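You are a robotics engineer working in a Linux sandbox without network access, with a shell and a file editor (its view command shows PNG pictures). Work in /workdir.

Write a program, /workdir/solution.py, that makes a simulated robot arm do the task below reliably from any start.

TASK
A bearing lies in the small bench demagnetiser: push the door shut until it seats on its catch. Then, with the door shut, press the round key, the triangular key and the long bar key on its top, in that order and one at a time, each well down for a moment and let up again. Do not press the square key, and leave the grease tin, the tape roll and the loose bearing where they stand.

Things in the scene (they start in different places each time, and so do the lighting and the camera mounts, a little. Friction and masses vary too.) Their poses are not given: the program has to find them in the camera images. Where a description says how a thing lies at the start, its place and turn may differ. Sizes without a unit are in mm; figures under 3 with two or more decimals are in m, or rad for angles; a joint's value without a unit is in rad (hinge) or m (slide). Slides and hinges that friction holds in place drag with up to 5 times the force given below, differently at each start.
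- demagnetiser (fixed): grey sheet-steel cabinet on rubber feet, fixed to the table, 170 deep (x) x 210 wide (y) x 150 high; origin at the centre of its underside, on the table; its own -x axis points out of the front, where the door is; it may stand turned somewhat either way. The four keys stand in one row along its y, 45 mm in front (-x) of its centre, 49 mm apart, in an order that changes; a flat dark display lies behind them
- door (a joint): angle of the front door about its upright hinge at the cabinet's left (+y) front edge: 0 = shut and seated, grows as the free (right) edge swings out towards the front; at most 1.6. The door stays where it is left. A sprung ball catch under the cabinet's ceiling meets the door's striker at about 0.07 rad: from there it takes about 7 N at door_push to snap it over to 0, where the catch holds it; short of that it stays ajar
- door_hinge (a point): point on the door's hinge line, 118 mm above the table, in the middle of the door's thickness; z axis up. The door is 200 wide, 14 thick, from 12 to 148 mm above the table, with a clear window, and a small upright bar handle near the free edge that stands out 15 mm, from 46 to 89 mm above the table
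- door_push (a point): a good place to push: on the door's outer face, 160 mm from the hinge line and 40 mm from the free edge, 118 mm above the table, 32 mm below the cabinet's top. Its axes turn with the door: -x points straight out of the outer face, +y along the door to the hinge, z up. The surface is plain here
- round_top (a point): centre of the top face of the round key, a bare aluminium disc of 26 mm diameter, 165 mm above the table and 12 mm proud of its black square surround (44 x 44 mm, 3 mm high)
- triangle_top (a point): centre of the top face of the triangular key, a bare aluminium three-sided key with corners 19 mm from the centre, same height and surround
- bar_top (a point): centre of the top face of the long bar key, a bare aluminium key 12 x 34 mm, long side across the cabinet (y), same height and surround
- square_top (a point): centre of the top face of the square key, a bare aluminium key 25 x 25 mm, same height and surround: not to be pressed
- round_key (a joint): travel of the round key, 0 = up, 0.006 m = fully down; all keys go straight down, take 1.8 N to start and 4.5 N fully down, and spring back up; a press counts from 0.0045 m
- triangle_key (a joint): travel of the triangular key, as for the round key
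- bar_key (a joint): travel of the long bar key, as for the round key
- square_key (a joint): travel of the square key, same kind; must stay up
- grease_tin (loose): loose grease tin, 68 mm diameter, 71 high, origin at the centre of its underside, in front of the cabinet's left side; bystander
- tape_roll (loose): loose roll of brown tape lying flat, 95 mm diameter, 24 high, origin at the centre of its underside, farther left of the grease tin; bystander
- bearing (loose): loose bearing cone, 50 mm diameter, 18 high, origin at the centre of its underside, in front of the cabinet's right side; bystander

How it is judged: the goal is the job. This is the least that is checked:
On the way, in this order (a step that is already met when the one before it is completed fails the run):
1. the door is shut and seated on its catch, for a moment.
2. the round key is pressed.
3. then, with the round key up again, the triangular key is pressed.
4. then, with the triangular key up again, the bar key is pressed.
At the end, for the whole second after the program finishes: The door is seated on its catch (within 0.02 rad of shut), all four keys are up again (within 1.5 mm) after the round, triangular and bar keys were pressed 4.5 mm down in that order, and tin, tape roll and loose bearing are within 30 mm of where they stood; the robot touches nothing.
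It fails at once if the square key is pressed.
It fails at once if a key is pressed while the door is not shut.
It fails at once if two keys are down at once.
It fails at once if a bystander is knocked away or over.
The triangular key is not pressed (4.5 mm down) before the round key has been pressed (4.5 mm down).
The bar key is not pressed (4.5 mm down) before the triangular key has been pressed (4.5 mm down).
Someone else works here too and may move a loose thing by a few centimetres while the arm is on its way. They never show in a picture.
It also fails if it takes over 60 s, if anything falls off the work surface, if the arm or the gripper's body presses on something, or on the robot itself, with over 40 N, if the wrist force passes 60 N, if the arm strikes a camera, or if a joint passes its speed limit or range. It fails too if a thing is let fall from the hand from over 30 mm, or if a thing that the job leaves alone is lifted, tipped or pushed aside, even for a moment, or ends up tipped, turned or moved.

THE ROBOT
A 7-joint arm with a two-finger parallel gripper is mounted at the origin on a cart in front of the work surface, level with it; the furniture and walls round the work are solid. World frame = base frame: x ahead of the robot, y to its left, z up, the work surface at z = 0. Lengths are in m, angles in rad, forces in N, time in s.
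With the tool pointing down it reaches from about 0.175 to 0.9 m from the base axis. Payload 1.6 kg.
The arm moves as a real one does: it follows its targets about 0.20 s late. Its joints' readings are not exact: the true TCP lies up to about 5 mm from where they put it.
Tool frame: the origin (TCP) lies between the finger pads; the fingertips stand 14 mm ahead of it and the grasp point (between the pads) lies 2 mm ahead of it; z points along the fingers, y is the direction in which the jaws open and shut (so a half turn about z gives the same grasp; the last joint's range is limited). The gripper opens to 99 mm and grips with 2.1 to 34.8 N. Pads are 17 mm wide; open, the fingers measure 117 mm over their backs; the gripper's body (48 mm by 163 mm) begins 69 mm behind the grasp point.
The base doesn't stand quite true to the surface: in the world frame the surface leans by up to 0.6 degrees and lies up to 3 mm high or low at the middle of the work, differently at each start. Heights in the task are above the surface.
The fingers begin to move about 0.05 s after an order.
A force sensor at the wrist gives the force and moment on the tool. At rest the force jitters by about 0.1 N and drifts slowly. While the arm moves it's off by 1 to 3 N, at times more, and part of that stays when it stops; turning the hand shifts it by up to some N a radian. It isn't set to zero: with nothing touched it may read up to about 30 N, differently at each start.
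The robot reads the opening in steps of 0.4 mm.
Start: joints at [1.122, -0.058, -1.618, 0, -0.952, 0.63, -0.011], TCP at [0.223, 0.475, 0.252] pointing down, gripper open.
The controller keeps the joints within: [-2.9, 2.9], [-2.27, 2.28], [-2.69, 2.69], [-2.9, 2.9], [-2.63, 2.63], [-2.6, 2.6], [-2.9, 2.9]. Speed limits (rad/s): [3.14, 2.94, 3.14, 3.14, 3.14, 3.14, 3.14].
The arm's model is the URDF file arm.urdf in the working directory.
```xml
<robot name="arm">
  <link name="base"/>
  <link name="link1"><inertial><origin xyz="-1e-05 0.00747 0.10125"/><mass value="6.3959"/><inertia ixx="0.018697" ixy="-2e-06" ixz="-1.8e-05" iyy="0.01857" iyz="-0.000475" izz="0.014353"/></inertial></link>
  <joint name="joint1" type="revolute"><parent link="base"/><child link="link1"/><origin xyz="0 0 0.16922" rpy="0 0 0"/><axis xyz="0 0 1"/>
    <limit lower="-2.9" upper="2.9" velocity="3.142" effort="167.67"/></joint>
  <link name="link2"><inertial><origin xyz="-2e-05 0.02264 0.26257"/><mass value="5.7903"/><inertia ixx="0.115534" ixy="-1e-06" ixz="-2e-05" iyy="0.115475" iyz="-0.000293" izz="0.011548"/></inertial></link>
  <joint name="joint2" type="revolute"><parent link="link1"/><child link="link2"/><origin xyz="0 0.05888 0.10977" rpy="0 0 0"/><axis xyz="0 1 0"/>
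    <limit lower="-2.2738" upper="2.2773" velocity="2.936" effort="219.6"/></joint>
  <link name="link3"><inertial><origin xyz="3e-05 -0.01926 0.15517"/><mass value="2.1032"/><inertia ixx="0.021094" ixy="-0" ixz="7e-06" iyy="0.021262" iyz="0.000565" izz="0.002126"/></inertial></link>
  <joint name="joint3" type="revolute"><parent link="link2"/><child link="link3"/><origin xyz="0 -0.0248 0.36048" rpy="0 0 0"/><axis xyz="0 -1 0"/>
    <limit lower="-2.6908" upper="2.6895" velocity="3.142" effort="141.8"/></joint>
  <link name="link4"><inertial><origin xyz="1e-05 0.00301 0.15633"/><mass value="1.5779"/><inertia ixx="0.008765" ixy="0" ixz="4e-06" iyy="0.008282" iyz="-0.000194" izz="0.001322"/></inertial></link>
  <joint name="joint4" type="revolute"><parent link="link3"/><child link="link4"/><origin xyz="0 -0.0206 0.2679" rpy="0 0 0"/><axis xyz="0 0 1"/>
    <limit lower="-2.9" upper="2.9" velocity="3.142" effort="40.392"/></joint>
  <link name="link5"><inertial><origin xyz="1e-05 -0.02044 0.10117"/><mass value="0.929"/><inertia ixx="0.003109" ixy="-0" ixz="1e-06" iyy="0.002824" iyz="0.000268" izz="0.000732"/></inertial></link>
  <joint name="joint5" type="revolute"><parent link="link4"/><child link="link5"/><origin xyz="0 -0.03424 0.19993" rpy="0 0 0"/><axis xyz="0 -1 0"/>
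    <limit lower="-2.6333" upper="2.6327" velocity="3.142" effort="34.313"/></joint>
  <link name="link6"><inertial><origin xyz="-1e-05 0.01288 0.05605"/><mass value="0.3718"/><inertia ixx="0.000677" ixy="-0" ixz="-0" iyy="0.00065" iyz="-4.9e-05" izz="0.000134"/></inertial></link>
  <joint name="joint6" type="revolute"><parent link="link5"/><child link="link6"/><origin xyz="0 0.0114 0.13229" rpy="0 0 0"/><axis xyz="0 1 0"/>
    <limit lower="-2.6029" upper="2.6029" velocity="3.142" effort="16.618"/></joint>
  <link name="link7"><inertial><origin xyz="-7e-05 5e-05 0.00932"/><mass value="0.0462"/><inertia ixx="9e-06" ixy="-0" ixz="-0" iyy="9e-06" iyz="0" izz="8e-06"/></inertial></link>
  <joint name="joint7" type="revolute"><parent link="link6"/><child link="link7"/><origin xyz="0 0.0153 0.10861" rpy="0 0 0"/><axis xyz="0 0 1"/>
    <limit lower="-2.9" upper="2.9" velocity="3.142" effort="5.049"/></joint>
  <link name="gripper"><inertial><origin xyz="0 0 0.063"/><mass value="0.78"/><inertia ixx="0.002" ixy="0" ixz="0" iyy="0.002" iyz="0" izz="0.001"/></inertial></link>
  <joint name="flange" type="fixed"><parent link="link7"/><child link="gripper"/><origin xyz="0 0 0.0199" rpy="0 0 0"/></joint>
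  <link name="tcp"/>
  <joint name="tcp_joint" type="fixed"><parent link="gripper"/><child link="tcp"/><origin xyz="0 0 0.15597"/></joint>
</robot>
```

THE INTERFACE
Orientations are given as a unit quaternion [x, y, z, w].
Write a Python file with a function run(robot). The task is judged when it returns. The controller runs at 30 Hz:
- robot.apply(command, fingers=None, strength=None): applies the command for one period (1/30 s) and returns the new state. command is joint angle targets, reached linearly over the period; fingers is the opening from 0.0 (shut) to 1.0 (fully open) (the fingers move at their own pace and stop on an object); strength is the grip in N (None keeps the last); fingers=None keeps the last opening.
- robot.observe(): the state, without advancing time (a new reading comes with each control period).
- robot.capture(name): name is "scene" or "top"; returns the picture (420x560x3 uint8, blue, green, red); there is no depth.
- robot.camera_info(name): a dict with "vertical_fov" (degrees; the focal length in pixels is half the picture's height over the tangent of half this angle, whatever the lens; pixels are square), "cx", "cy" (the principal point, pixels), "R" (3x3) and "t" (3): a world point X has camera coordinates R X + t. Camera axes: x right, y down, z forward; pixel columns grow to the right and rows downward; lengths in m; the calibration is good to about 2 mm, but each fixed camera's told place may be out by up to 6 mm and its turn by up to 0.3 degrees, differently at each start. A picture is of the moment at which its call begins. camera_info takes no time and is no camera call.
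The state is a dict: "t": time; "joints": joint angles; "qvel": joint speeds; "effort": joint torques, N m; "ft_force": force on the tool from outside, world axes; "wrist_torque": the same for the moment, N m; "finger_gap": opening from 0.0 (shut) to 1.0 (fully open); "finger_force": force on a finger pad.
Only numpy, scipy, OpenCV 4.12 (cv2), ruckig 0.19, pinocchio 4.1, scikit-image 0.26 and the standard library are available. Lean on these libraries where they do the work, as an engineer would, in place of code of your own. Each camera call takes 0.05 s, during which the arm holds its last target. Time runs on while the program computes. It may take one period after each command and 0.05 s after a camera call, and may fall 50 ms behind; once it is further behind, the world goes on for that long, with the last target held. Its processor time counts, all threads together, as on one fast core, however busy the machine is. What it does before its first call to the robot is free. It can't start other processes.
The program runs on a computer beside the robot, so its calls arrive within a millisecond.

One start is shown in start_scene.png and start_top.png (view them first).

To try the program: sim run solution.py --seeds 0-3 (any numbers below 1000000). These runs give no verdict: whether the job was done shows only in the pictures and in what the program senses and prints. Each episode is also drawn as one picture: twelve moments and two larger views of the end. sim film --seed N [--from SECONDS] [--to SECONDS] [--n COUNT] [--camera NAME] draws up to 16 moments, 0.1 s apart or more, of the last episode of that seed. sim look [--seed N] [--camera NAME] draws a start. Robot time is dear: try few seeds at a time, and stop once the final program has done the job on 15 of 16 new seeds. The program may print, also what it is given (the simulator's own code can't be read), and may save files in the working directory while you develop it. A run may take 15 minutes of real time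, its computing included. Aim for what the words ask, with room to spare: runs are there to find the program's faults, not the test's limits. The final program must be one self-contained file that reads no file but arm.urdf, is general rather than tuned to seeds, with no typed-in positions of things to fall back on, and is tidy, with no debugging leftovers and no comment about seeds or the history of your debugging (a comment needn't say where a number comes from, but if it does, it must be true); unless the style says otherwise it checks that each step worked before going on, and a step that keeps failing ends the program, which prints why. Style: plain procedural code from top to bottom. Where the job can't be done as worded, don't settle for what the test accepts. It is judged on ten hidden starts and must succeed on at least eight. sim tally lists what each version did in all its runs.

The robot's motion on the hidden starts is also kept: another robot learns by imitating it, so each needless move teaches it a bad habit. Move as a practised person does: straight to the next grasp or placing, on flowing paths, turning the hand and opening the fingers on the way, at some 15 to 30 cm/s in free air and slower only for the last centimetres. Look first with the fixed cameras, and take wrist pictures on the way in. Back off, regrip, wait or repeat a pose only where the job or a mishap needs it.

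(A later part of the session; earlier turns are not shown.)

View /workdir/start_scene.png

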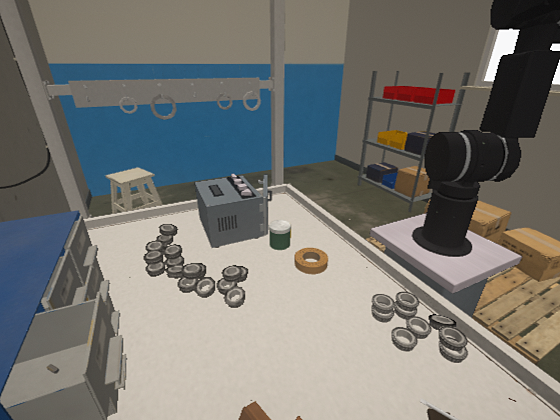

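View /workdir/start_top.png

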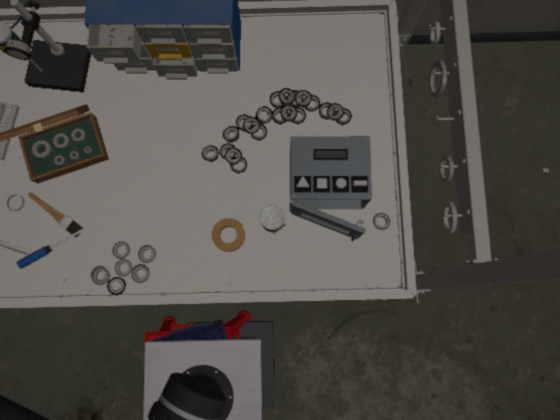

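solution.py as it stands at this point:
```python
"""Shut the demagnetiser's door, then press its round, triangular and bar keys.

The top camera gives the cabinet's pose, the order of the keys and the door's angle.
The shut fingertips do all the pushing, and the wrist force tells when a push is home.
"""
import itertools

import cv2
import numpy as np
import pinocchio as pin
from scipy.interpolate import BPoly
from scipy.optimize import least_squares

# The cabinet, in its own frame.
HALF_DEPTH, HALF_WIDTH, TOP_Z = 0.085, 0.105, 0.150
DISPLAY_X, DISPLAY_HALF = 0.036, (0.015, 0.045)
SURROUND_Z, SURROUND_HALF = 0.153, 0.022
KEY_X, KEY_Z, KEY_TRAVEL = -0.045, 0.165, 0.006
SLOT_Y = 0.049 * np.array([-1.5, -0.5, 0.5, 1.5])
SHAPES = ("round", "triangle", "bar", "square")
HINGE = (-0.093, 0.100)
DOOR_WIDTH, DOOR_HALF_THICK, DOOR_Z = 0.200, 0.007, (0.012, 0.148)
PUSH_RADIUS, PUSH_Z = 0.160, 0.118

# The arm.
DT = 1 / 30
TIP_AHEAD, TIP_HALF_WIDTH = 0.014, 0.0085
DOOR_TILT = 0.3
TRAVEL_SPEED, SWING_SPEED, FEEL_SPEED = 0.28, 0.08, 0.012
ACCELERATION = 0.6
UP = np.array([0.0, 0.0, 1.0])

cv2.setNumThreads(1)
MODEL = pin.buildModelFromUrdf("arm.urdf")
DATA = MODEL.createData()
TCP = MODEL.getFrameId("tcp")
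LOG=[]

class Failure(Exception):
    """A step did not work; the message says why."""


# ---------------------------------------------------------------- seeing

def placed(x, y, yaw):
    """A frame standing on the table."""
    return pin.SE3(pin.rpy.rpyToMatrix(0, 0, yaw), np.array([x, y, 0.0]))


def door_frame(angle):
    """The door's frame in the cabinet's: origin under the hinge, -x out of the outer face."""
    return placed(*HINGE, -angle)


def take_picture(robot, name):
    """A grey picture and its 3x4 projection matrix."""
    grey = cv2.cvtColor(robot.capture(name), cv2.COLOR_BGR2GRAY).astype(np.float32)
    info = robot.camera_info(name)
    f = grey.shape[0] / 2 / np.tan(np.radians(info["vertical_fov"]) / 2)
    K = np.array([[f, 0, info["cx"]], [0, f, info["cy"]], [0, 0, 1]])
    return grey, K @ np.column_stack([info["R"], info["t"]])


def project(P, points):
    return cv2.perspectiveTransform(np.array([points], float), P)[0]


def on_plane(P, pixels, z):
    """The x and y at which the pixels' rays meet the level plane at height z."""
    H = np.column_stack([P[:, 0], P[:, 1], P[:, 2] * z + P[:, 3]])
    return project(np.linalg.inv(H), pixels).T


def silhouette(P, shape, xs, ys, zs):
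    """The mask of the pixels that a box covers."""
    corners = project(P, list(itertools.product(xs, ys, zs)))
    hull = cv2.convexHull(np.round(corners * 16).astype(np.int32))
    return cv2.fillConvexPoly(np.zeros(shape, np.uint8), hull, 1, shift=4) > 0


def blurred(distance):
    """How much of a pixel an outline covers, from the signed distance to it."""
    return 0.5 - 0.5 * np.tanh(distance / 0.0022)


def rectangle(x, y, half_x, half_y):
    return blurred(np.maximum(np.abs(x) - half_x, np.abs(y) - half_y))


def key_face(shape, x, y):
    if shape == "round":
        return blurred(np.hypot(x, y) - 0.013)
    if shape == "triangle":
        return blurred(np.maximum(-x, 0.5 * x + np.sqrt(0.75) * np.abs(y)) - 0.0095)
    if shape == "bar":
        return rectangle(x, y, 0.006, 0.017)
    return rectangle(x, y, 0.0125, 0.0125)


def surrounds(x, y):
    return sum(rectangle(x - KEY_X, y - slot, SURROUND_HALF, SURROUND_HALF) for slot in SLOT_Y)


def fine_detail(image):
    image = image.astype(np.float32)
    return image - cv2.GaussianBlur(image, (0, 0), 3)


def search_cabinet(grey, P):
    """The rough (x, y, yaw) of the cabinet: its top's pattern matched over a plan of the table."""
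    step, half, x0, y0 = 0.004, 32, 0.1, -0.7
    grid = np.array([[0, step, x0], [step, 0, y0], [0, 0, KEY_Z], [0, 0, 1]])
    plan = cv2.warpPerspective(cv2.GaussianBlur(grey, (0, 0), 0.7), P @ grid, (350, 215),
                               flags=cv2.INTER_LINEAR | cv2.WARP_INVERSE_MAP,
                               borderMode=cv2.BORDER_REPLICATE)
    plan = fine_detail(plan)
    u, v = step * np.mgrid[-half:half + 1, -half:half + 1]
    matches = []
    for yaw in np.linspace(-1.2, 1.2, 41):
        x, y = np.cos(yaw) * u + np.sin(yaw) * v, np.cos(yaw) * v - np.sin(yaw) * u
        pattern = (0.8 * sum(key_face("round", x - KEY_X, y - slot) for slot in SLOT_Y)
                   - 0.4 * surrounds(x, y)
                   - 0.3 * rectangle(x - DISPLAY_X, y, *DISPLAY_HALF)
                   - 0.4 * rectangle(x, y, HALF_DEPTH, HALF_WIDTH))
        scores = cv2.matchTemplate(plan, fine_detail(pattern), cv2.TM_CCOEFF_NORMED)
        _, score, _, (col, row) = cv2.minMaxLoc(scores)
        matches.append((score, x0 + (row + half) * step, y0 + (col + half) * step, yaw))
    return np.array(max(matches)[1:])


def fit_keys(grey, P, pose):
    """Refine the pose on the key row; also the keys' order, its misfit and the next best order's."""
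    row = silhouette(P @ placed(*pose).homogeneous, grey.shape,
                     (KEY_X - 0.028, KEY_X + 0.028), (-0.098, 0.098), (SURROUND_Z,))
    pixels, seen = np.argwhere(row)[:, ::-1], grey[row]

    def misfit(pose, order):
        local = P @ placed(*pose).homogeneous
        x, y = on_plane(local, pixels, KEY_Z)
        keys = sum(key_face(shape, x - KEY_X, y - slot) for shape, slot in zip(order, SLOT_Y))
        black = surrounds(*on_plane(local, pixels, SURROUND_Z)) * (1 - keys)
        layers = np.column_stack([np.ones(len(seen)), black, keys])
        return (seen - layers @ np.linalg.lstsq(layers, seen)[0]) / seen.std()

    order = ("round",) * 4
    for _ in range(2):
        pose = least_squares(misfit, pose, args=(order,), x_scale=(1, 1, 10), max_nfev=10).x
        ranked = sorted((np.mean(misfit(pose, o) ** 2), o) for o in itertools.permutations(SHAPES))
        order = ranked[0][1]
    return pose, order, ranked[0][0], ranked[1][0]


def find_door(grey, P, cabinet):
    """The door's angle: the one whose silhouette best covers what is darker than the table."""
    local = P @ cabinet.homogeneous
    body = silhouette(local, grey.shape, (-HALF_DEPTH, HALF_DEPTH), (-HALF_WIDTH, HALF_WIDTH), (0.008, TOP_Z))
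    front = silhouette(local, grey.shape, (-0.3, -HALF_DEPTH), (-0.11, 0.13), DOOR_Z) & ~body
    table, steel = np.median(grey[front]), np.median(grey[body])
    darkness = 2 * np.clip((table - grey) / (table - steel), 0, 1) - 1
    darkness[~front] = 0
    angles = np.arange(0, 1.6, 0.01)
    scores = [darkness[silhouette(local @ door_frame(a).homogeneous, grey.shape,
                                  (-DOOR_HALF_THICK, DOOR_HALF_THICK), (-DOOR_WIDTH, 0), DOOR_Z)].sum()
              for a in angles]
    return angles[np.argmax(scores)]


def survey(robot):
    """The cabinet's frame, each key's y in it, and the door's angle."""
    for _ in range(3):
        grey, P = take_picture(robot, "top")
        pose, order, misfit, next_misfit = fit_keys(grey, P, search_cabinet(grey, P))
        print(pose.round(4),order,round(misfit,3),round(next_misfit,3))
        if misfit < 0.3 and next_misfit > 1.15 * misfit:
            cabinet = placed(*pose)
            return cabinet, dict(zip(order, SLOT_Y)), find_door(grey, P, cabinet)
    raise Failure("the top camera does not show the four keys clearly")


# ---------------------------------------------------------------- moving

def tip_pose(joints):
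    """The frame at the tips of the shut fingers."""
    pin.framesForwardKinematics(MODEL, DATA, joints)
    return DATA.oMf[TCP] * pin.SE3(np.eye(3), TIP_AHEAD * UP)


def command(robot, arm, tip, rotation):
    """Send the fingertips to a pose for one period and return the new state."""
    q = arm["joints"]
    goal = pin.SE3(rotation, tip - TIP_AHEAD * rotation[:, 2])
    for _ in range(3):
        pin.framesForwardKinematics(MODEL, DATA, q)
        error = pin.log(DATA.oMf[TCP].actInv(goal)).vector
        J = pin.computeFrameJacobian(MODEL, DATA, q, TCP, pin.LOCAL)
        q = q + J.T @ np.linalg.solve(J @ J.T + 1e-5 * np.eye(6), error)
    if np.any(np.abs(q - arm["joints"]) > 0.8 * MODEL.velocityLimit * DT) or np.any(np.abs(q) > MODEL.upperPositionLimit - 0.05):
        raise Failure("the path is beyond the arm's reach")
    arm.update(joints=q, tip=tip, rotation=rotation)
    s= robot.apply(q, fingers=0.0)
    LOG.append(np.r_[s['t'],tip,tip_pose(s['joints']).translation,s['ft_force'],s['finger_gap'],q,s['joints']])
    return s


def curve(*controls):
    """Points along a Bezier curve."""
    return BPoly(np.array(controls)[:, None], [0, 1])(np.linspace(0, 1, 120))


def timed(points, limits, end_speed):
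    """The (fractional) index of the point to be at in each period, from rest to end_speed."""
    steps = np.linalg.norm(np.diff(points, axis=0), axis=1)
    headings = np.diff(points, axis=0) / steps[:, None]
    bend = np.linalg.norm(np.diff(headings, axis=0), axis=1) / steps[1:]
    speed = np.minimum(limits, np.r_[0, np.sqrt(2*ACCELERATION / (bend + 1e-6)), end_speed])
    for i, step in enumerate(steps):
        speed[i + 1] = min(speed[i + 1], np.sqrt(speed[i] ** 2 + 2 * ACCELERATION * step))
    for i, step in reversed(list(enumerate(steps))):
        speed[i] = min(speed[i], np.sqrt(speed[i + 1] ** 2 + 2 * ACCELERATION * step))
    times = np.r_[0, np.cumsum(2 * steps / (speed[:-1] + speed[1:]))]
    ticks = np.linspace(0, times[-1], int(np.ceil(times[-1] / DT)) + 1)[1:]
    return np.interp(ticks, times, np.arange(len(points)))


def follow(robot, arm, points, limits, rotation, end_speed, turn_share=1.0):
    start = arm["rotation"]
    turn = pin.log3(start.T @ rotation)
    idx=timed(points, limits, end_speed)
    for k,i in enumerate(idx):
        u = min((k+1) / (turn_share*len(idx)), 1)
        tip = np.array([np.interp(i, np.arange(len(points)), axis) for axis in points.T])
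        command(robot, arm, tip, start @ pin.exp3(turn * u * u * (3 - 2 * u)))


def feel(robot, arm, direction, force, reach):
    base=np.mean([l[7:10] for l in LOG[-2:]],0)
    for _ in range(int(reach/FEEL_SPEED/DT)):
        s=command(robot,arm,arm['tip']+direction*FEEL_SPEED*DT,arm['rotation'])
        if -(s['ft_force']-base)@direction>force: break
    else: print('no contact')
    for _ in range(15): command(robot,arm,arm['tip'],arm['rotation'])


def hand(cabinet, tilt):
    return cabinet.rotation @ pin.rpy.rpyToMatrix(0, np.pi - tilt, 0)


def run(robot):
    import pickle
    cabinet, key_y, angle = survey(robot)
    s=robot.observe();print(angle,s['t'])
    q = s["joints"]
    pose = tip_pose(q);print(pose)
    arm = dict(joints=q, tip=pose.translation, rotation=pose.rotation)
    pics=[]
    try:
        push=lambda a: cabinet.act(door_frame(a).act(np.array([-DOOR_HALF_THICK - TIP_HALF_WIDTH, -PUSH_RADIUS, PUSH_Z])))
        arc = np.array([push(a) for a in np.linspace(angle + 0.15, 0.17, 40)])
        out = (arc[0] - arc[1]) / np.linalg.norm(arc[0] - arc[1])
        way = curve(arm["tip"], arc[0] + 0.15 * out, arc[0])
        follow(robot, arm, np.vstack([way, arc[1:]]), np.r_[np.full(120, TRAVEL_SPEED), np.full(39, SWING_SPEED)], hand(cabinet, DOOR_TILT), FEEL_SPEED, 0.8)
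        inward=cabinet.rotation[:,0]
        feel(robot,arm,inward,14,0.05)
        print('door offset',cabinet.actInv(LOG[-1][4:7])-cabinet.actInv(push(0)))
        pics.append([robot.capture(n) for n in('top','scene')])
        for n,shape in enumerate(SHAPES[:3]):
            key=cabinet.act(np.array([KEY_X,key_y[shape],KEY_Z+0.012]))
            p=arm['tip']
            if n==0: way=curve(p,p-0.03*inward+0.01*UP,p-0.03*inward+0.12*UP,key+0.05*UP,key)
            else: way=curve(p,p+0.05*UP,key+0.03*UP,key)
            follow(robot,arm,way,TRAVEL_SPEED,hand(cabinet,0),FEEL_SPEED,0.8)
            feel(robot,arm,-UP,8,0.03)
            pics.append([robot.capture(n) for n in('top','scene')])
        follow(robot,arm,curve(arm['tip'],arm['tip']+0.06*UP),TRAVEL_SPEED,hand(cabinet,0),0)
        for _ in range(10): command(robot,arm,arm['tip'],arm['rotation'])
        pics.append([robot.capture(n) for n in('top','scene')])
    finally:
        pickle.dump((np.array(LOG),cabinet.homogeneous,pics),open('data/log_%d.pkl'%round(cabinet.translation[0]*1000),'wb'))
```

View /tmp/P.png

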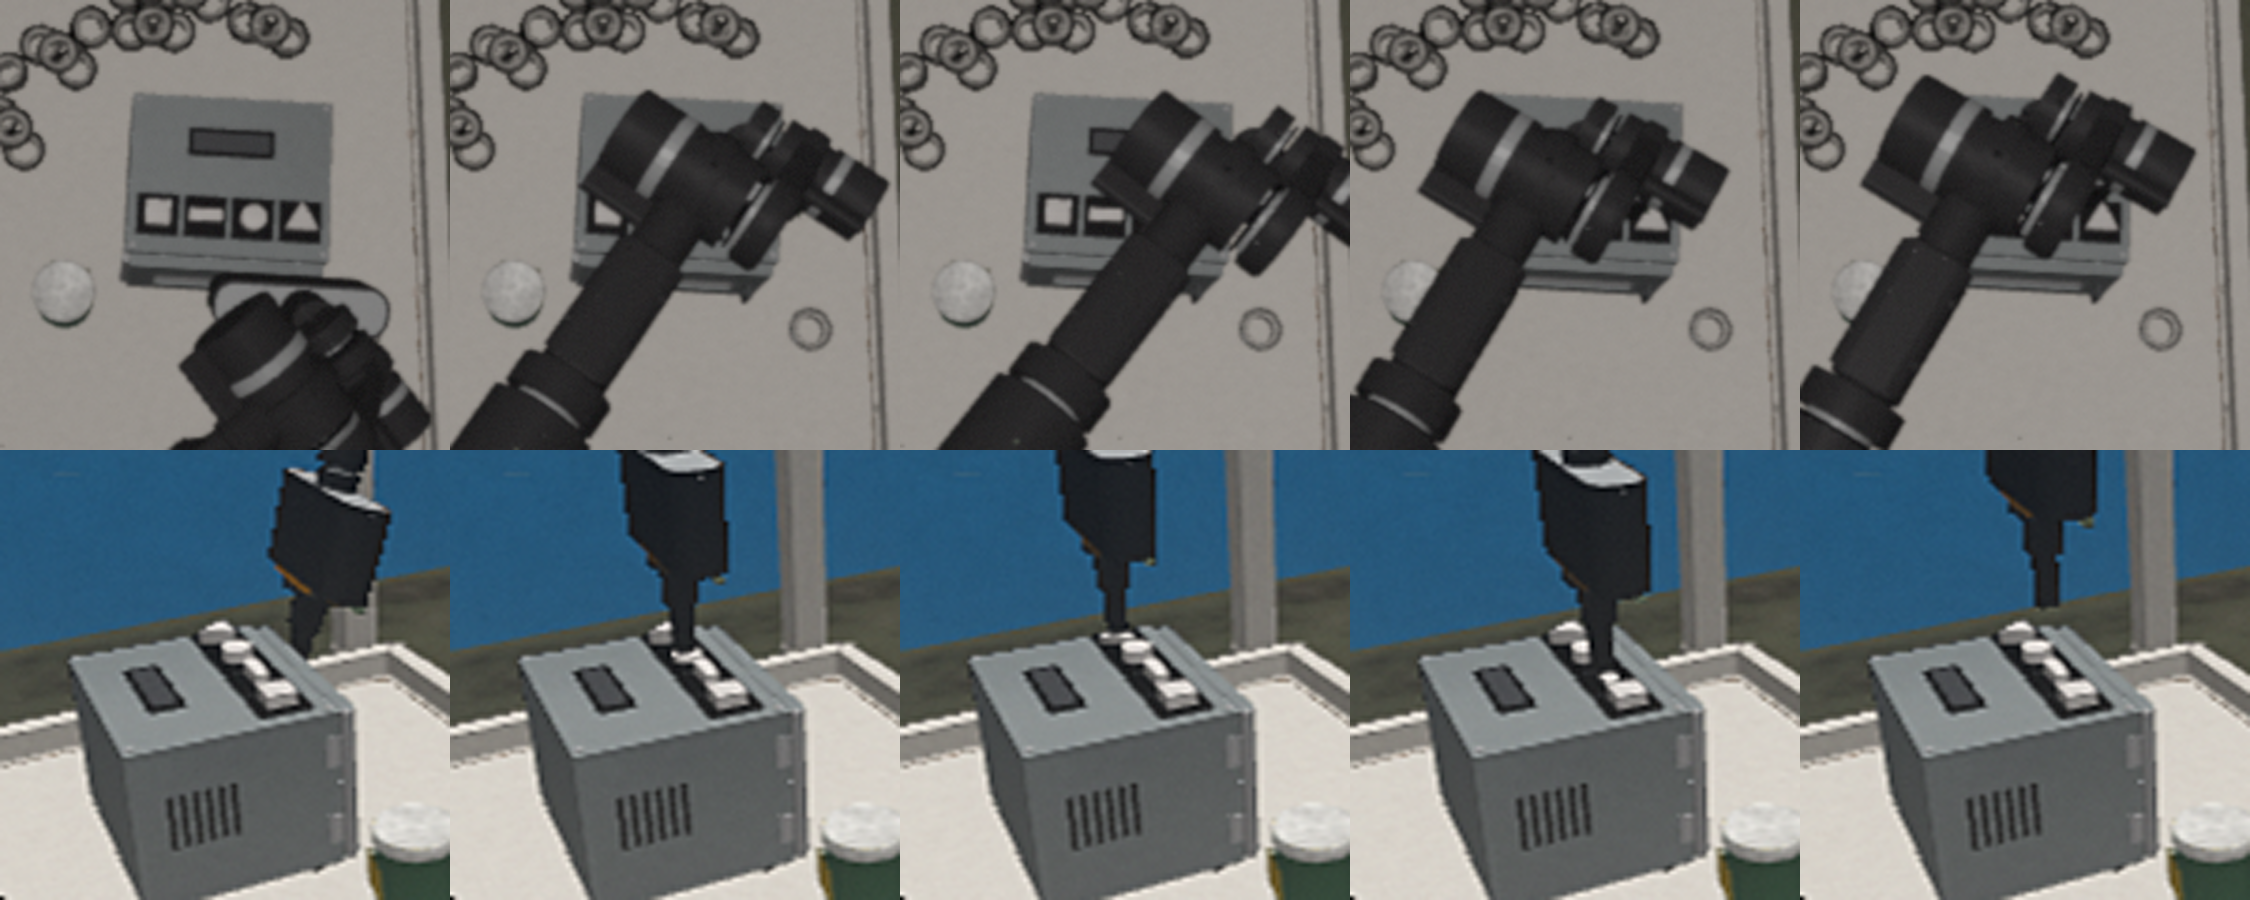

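```bash
cd /workdir; python3 - <<'E'
s=open('solution.py').read()
s=s.replace("from scipy.interpolate import BPoly","from scipy.interpolate import BPoly, CubicHermiteSpline")
s=s.replace("        print(pose.round(4),order,round(misfit,3),round(next_misfit,3))\n","")
s=s.replace("next_misfit > 1.15 * misfit","next_misfit > 1.3 * misfit")
a=s.index("# The arm.");b=s.index("cv2.setNumThreads")
s=s[:a]+'''# The arm and its pace.
DT = 1 / 30
LAG = 0.2
TIP_AHEAD, TIP_HALF_WIDTH = 0.014, 0.0085
TRAVEL_SPEED, SWING_SPEED, FEEL_SPEED, LOADED_SPEED = 0.28, 0.08, 0.025, 0.010
ACCELERATION, TURN_ACCELERATION = 0.6, 0.9
UP = np.array([0.0, 0.0, 1.0])

# The pushes.
DOOR_TILT = 0.3                       # the hand leans so that only the fingertips meet the door
DOOR_LEAD, DOOR_FEEL_ANGLE = 0.15, 0.16   # rad: room left to the open door; where feeling starts
DOOR_TOUCH, DOOR_FIRM = 3.0, (14.0, 24.0)  # N: contact; seated, at the first and the second try
KEY_TOUCH, KEY_FIRM = 1.3, 7.5        # N: contact; fully down
HOLD_TIME = 0.2

'''+s[b:]
s=s.replace("LOG=[]\n","\n")
s=s[:s.index("def command(")]+'''def hand(cabinet, tilt):
    """The hand's rotation: pointing down, square to the cabinet, the tips swung towards it by tilt."""
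    return cabinet.rotation @ pin.rpy.rpyToMatrix(0, np.pi - tilt, 0)


def command(robot, arm, tip, rotation):
    """Aim the fingertips at a pose for one period, noting the target and the readings in arm."""
    q = arm["joints"]
    goal = pin.SE3(rotation, tip - TIP_AHEAD * rotation[:, 2])
    for _ in range(3):
        pin.framesForwardKinematics(MODEL, DATA, q)
        error = pin.log(DATA.oMf[TCP].actInv(goal)).vector
        J = pin.computeFrameJacobian(MODEL, DATA, q, TCP, pin.LOCAL)
        q = q + J.T @ np.linalg.solve(J @ J.T + 1e-5 * np.eye(6), error)
    too_fast = np.abs(q - arm["joints"]) > 0.8 * MODEL.velocityLimit * DT
    too_far = np.abs(q) > MODEL.upperPositionLimit - 0.05
    if np.any(too_fast | too_far):
        raise Failure("the path is beyond the arm's reach")
    state = robot.apply(q, fingers=0.0)
    arm.update(joints=q, tip=tip, rotation=rotation, measured_tip=tip_pose(state["joints"]).translation)
    arm["forces"].append(state["ft_force"])


def curve(*controls):
    """Points along a Bezier curve."""
    return BPoly(np.array(controls)[:, None], [0, 1])(np.linspace(0, 1, 150))


def pace(points, speed_limits, end_speed):
    """The place to be at in each period along a path, starting from rest."""
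    chords = np.diff(points, axis=0)
    steps = np.linalg.norm(chords, axis=1)
    bends = np.linalg.norm(np.diff(chords / steps[:, None], axis=0), axis=1) / steps[1:]
    speed = np.minimum(speed_limits, np.r_[0, np.sqrt(TURN_ACCELERATION / (bends + 1e-6)), end_speed])
    for i, step in enumerate(steps):
        speed[i + 1] = min(speed[i + 1], np.sqrt(speed[i] ** 2 + 2 * ACCELERATION * step))
    for i, step in reversed(list(enumerate(steps))):
        speed[i] = min(speed[i], np.sqrt(speed[i + 1] ** 2 + 2 * ACCELERATION * step))
    times = np.r_[0, np.cumsum(2 * steps / (speed[:-1] + speed[1:]))]
    lengths = np.r_[0, np.cumsum(steps)]
    ticks = np.linspace(0, times[-1], int(np.ceil(times[-1] / DT)) + 1)[1:]
    along = CubicHermiteSpline(times, lengths, speed)(ticks)
    return np.column_stack([np.interp(along, lengths, axis) for axis in points.T])


def follow(robot, arm, points, rotation, speed_limits=TRAVEL_SPEED, end_speed=FEEL_SPEED):
    """Run along a path, turning the hand to the rotation a little before its end."""
    start = arm["rotation"]
    turn = pin.log3(start.T @ rotation)
    tips = pace(points, speed_limits, end_speed)
    for i, tip in enumerate(tips, 1):
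        share = min(i / (0.85 * len(tips)), 1)
        command(robot, arm, tip, start @ pin.exp3(turn * share ** 2 * (3 - 2 * share)))


def free_force(arm):
    """What the force sensor has been reading on the way in."""
    return np.median(arm["forces"][-8:], axis=0)


def push(robot, arm, direction, zero, touch, firm, limit):
    """Advance, slower once in touch, until a firm force lasts or the tip passes the point limit.

    Returns whether it met a firm stop, and the (depth, force) of each period.
    """
    record, force, held = [], 0.0, 0
    while held * DT < HOLD_TIME:
        if (arm["measured_tip"] - limit) @ direction > 0:
            return False, record
        speed = 0.0 if force > firm else LOADED_SPEED if force > touch else FEEL_SPEED
        command(robot, arm, arm["tip"] + speed * DT * direction, arm["rotation"])
        force = (zero - arm["forces"][-1]) @ direction
        held = held + 1 if force > firm else 0
        record.append((arm["measured_tip"] @ direction, force))
    return True, record


def withdraw(robot, arm, away):
    """Take the fingertips clear, and let the arm catch up with its target."""
    follow(robot, arm, curve(arm["tip"], arm["tip"] + away), arm["rotation"], end_speed=0.0)
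    for _ in range(round(LAG / DT)):
        command(robot, arm, arm["tip"], arm["rotation"])


# ---------------------------------------------------------------- the job

def door_point(cabinet, angle):
    """Where the fingertips are when they touch the door at this angle."""
    on_door = np.array([-DOOR_HALF_THICK - TIP_HALF_WIDTH, -PUSH_RADIUS, PUSH_Z])
    return (cabinet * door_frame(angle)).act(on_door)


def felt_snap(record):
    """Whether the force peaked and fell away again some way before the stop, as at the catch."""
    depth, force = np.array(record).T
    before_stop = depth[-1] - depth
    peak = np.maximum.accumulate(np.where((0.005 < before_stop) & (before_stop < 0.016), force, -np.inf))
    return np.max(peak - force) > 3.0


def felt_spring(record):
    """Whether a key's spring pushed back over the last millimetres before the stop."""
    depth, force = np.array(record).T
    before_stop = depth[-1] - depth
    stroke = force[(0.001 < before_stop) & (before_stop < 0.0045)]
    return len(stroke) > 0 and np.median(stroke) > KEY_TOUCH


def shut_door(robot, arm, cabinet, angle):
    """Swing the door shut in one sweep; returns how far the felt seat lies from the seen one."""
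    inward, seat = cabinet.rotation[:, 0], door_point(cabinet, 0)
    first = max(angle, DOOR_FEEL_ANGLE) + DOOR_LEAD
    swing = np.array([door_point(cabinet, a) for a in np.linspace(first, DOOR_FEEL_ANGLE, 60)])
    outward = -(cabinet * door_frame(first)).rotation[:, 0]
    way_in = curve(arm["tip"], swing[0] + 0.15 * outward, swing[0])[:-1]
    speeds = np.r_[np.full(len(way_in), TRAVEL_SPEED), np.full(len(swing), SWING_SPEED)]
    follow(robot, arm, np.vstack([way_in, swing]), hand(cabinet, DOOR_TILT), speeds)

    zero, record = free_force(arm), []
    for firm in DOOR_FIRM:
        stopped, felt = push(robot, arm, inward, zero, DOOR_TOUCH, firm, seat + 0.025 * inward)
        record += felt
        if stopped and felt_snap(record):
            return (arm["measured_tip"] - seat) @ inward * inward
    withdraw(robot, arm, -0.04 * inward)
    raise Failure("the door did not snap onto its catch")


def press_key(robot, arm, cabinet, shape, top, hover, leave):
    """Arc over to the key whose face is at top and press it home; returns the face's felt height.

    hover is the height over the face at which feeling starts; leave holds the first
    control points of the arc, relative to the fingertips.
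    """
    for shift in (0.0, 0.008, -0.008):
        above = top + shift * cabinet.rotation[:, 0] + hover * UP
        arc = curve(arm["tip"], *(arm["tip"] + leave), above + 0.04 * UP, above)
        follow(robot, arm, arc, hand(cabinet, 0))
        stopped, record = push(robot, arm, -UP, free_force(arm), KEY_TOUCH, KEY_FIRM, top - 0.02 * UP)
        if stopped and felt_spring(record):
            return arm["measured_tip"][2] + KEY_TRAVEL
        leave = [0.05 * UP]
    withdraw(robot, arm, 0.05 * UP)
    raise Failure(f"the {shape} key did not go down under the fingertips")


def do_job(robot):
    cabinet, key_y, angle = survey(robot)
    joints = np.array(robot.observe()["joints"])
    start = tip_pose(joints)
    arm = dict(joints=joints, tip=start.translation, rotation=start.rotation, forces=[])

    # Touch is truer than the camera: the seated door corrects the cabinet's place,
    # and each pressed key corrects the height of the next.
    correction = shut_door(robot, arm, cabinet, angle)
    print(f"door seated, from {angle:.2f} rad open")

    outward = -cabinet.rotation[:, 0]
    height, hover, leave = KEY_Z, 0.012, [0.035 * outward, 0.03 * outward + 0.12 * UP]
    for shape in ("round", "triangle", "bar"):
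        top = cabinet.act(np.array([KEY_X, key_y[shape], height])) + correction
        height = press_key(robot, arm, cabinet, shape, top, hover, leave)
        print(f"{shape} key pressed")
        hover, leave = 0.006, [0.05 * UP]
    withdraw(robot, arm, 0.05 * UP)


def run(robot):
    try:
        do_job(robot)
    except Failure as why:
        print(f"stopped: {why}")
'''
open('solution.py','w').write(s)
E
cat > dev/tail.py <<'E'


# ---- development logging
import pickle
LOG=[];PICS=[];CAB=[]
_command,_push,_survey,_shut,_run=command,push,survey,shut_door,run
def command(robot,arm,tip,rot):
    _command(robot,arm,tip,rot);s=robot.observe()
    LOG.append(np.r_[s['t'],tip,arm['measured_tip'],s['ft_force'],s['finger_gap'],arm['joints'],s['joints']])
def push(robot,arm,d,zero,touch,firm,limit):
    ok,rec=_push(robot,arm,d,zero,touch,firm,limit)
    D,F=np.array(rec).T;b=D[-1]-D
    if d[2]==0:
        pk=np.maximum.accumulate(np.where((b>.005)&(b<.016),F,-np.inf))
        print(' door',ok,'catch %.1f dip %.1f end %.1f run %.1f'%(pk[-1],(pk-F).max(),F[-1],b[0]*1e3))
    else:
        print(' key',ok,'z %.1f spring %.1f free %.1f end %.1f'%(-D[-1]*1e3,np.median(F[(b>.001)&(b<.0045)]),np.median(F[b>.007]),F[-1]))
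    PICS.append([robot.capture(n) for n in('top','scene')]) if SNAP else None
    return ok,rec
def survey(robot):
    r=_survey(robot);CAB.append(r[0]);print(r[0].translation.round(3),round(pin.rpy.matrixToRpy(r[0].rotation)[2],2),list(r[1]));return r
def shut_door(*a):
    c=_shut(*a);print(' corr %.1f'%(c@CAB[0].rotation[:,0]*1e3));return c
SNAP=False
def run(robot):
    _run(robot)
    pickle.dump((np.array(LOG),CAB[0].homogeneous,PICS),open('data/log_%d.pkl'%round(CAB[0].translation[0]*1000),'wb'))
E
cat solution.py dev/tail.py > dev/logged.py; sim run dev/logged.py --seeds 9,12,14 || sim run dev/logged.py --seeds 12-14
```

```text
seed 9: ran (14.27 s, 0.12 s of it while the program computed)
  peaks (forces smoothed over 0.04 s; joint_speed as a share of its limit): {'wrist_N': 29.28, 'joint_speed': 0.35}
  printed:
    [ 0.601 -0.386  0.   ] -0.32 ['round', 'bar', 'triangle', 'square']
     door True catch 10.2 dip 11.0 end 21.2 run 33.8
     corr -1.5
    door seated, from 0.50 rad open
     key True z 159.7 spring 3.5 free 0.1 end 13.5
    round key pressed
     key True z 159.1 spring 3.5 free -0.2 end 13.7
    triangle key pressed
     key True z 159.4 spring 3.5 free -0.4 end 13.9
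    bar key pressed
seed 12: ran (14.07 s, 0.12 s of it while the program computed)
  peaks (forces smoothed over 0.04 s; joint_speed as a share of its limit): {'wrist_N': 33.52, 'joint_speed': 0.35}
  printed:
    [ 0.512 -0.313  0.   ] -0.58 ['round', 'square', 'bar', 'triangle']
     door True catch 10.7 dip 11.2 end 22.3 run 40.9
     corr 5.7
    door seated, from 0.47 rad open
     key True z 161.4 spring 2.3 free -0.6 end 15.3
    round key pressed
     key True z 161.3 spring 3.5 free -0.2 end 13.7
    triangle key pressed
     key True z 161.3 spring 3.3 free -0.8 end 13.8
    bar key pressed
seed 14: ran (14.5 s, 0.12 s of it while the program computed)
  peaks (forces smoothed over 0.04 s; joint_speed as a share of its limit): {'wrist_N': 25.88, 'joint_speed': 0.4}
  printed:
    [ 0.619 -0.311  0.   ] 0.1 ['triangle', 'round', 'square', 'bar']
     door True catch 10.6 dip 10.6 end 21.5 run 40.1
     corr 4.9
    door seated, from 0.36 rad open
     key True z 160.7 spring 2.8 free -0.9 end 13.8
    round key pressed
     key True z 160.9 spring 2.6 free -0.4 end 13.3
    triangle key pressed
     key True z 160.2 spring 1.8 free -1.6 end 13.2
    bar key pressed
seed 9 drawn, picture: /workdir/pics/film_20_9.png
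seed 12 drawn, picture: /workdir/pics/film_20_12.png
seed 14 drawn, picture: /workdir/pics/film_20_14.png
3 run
```

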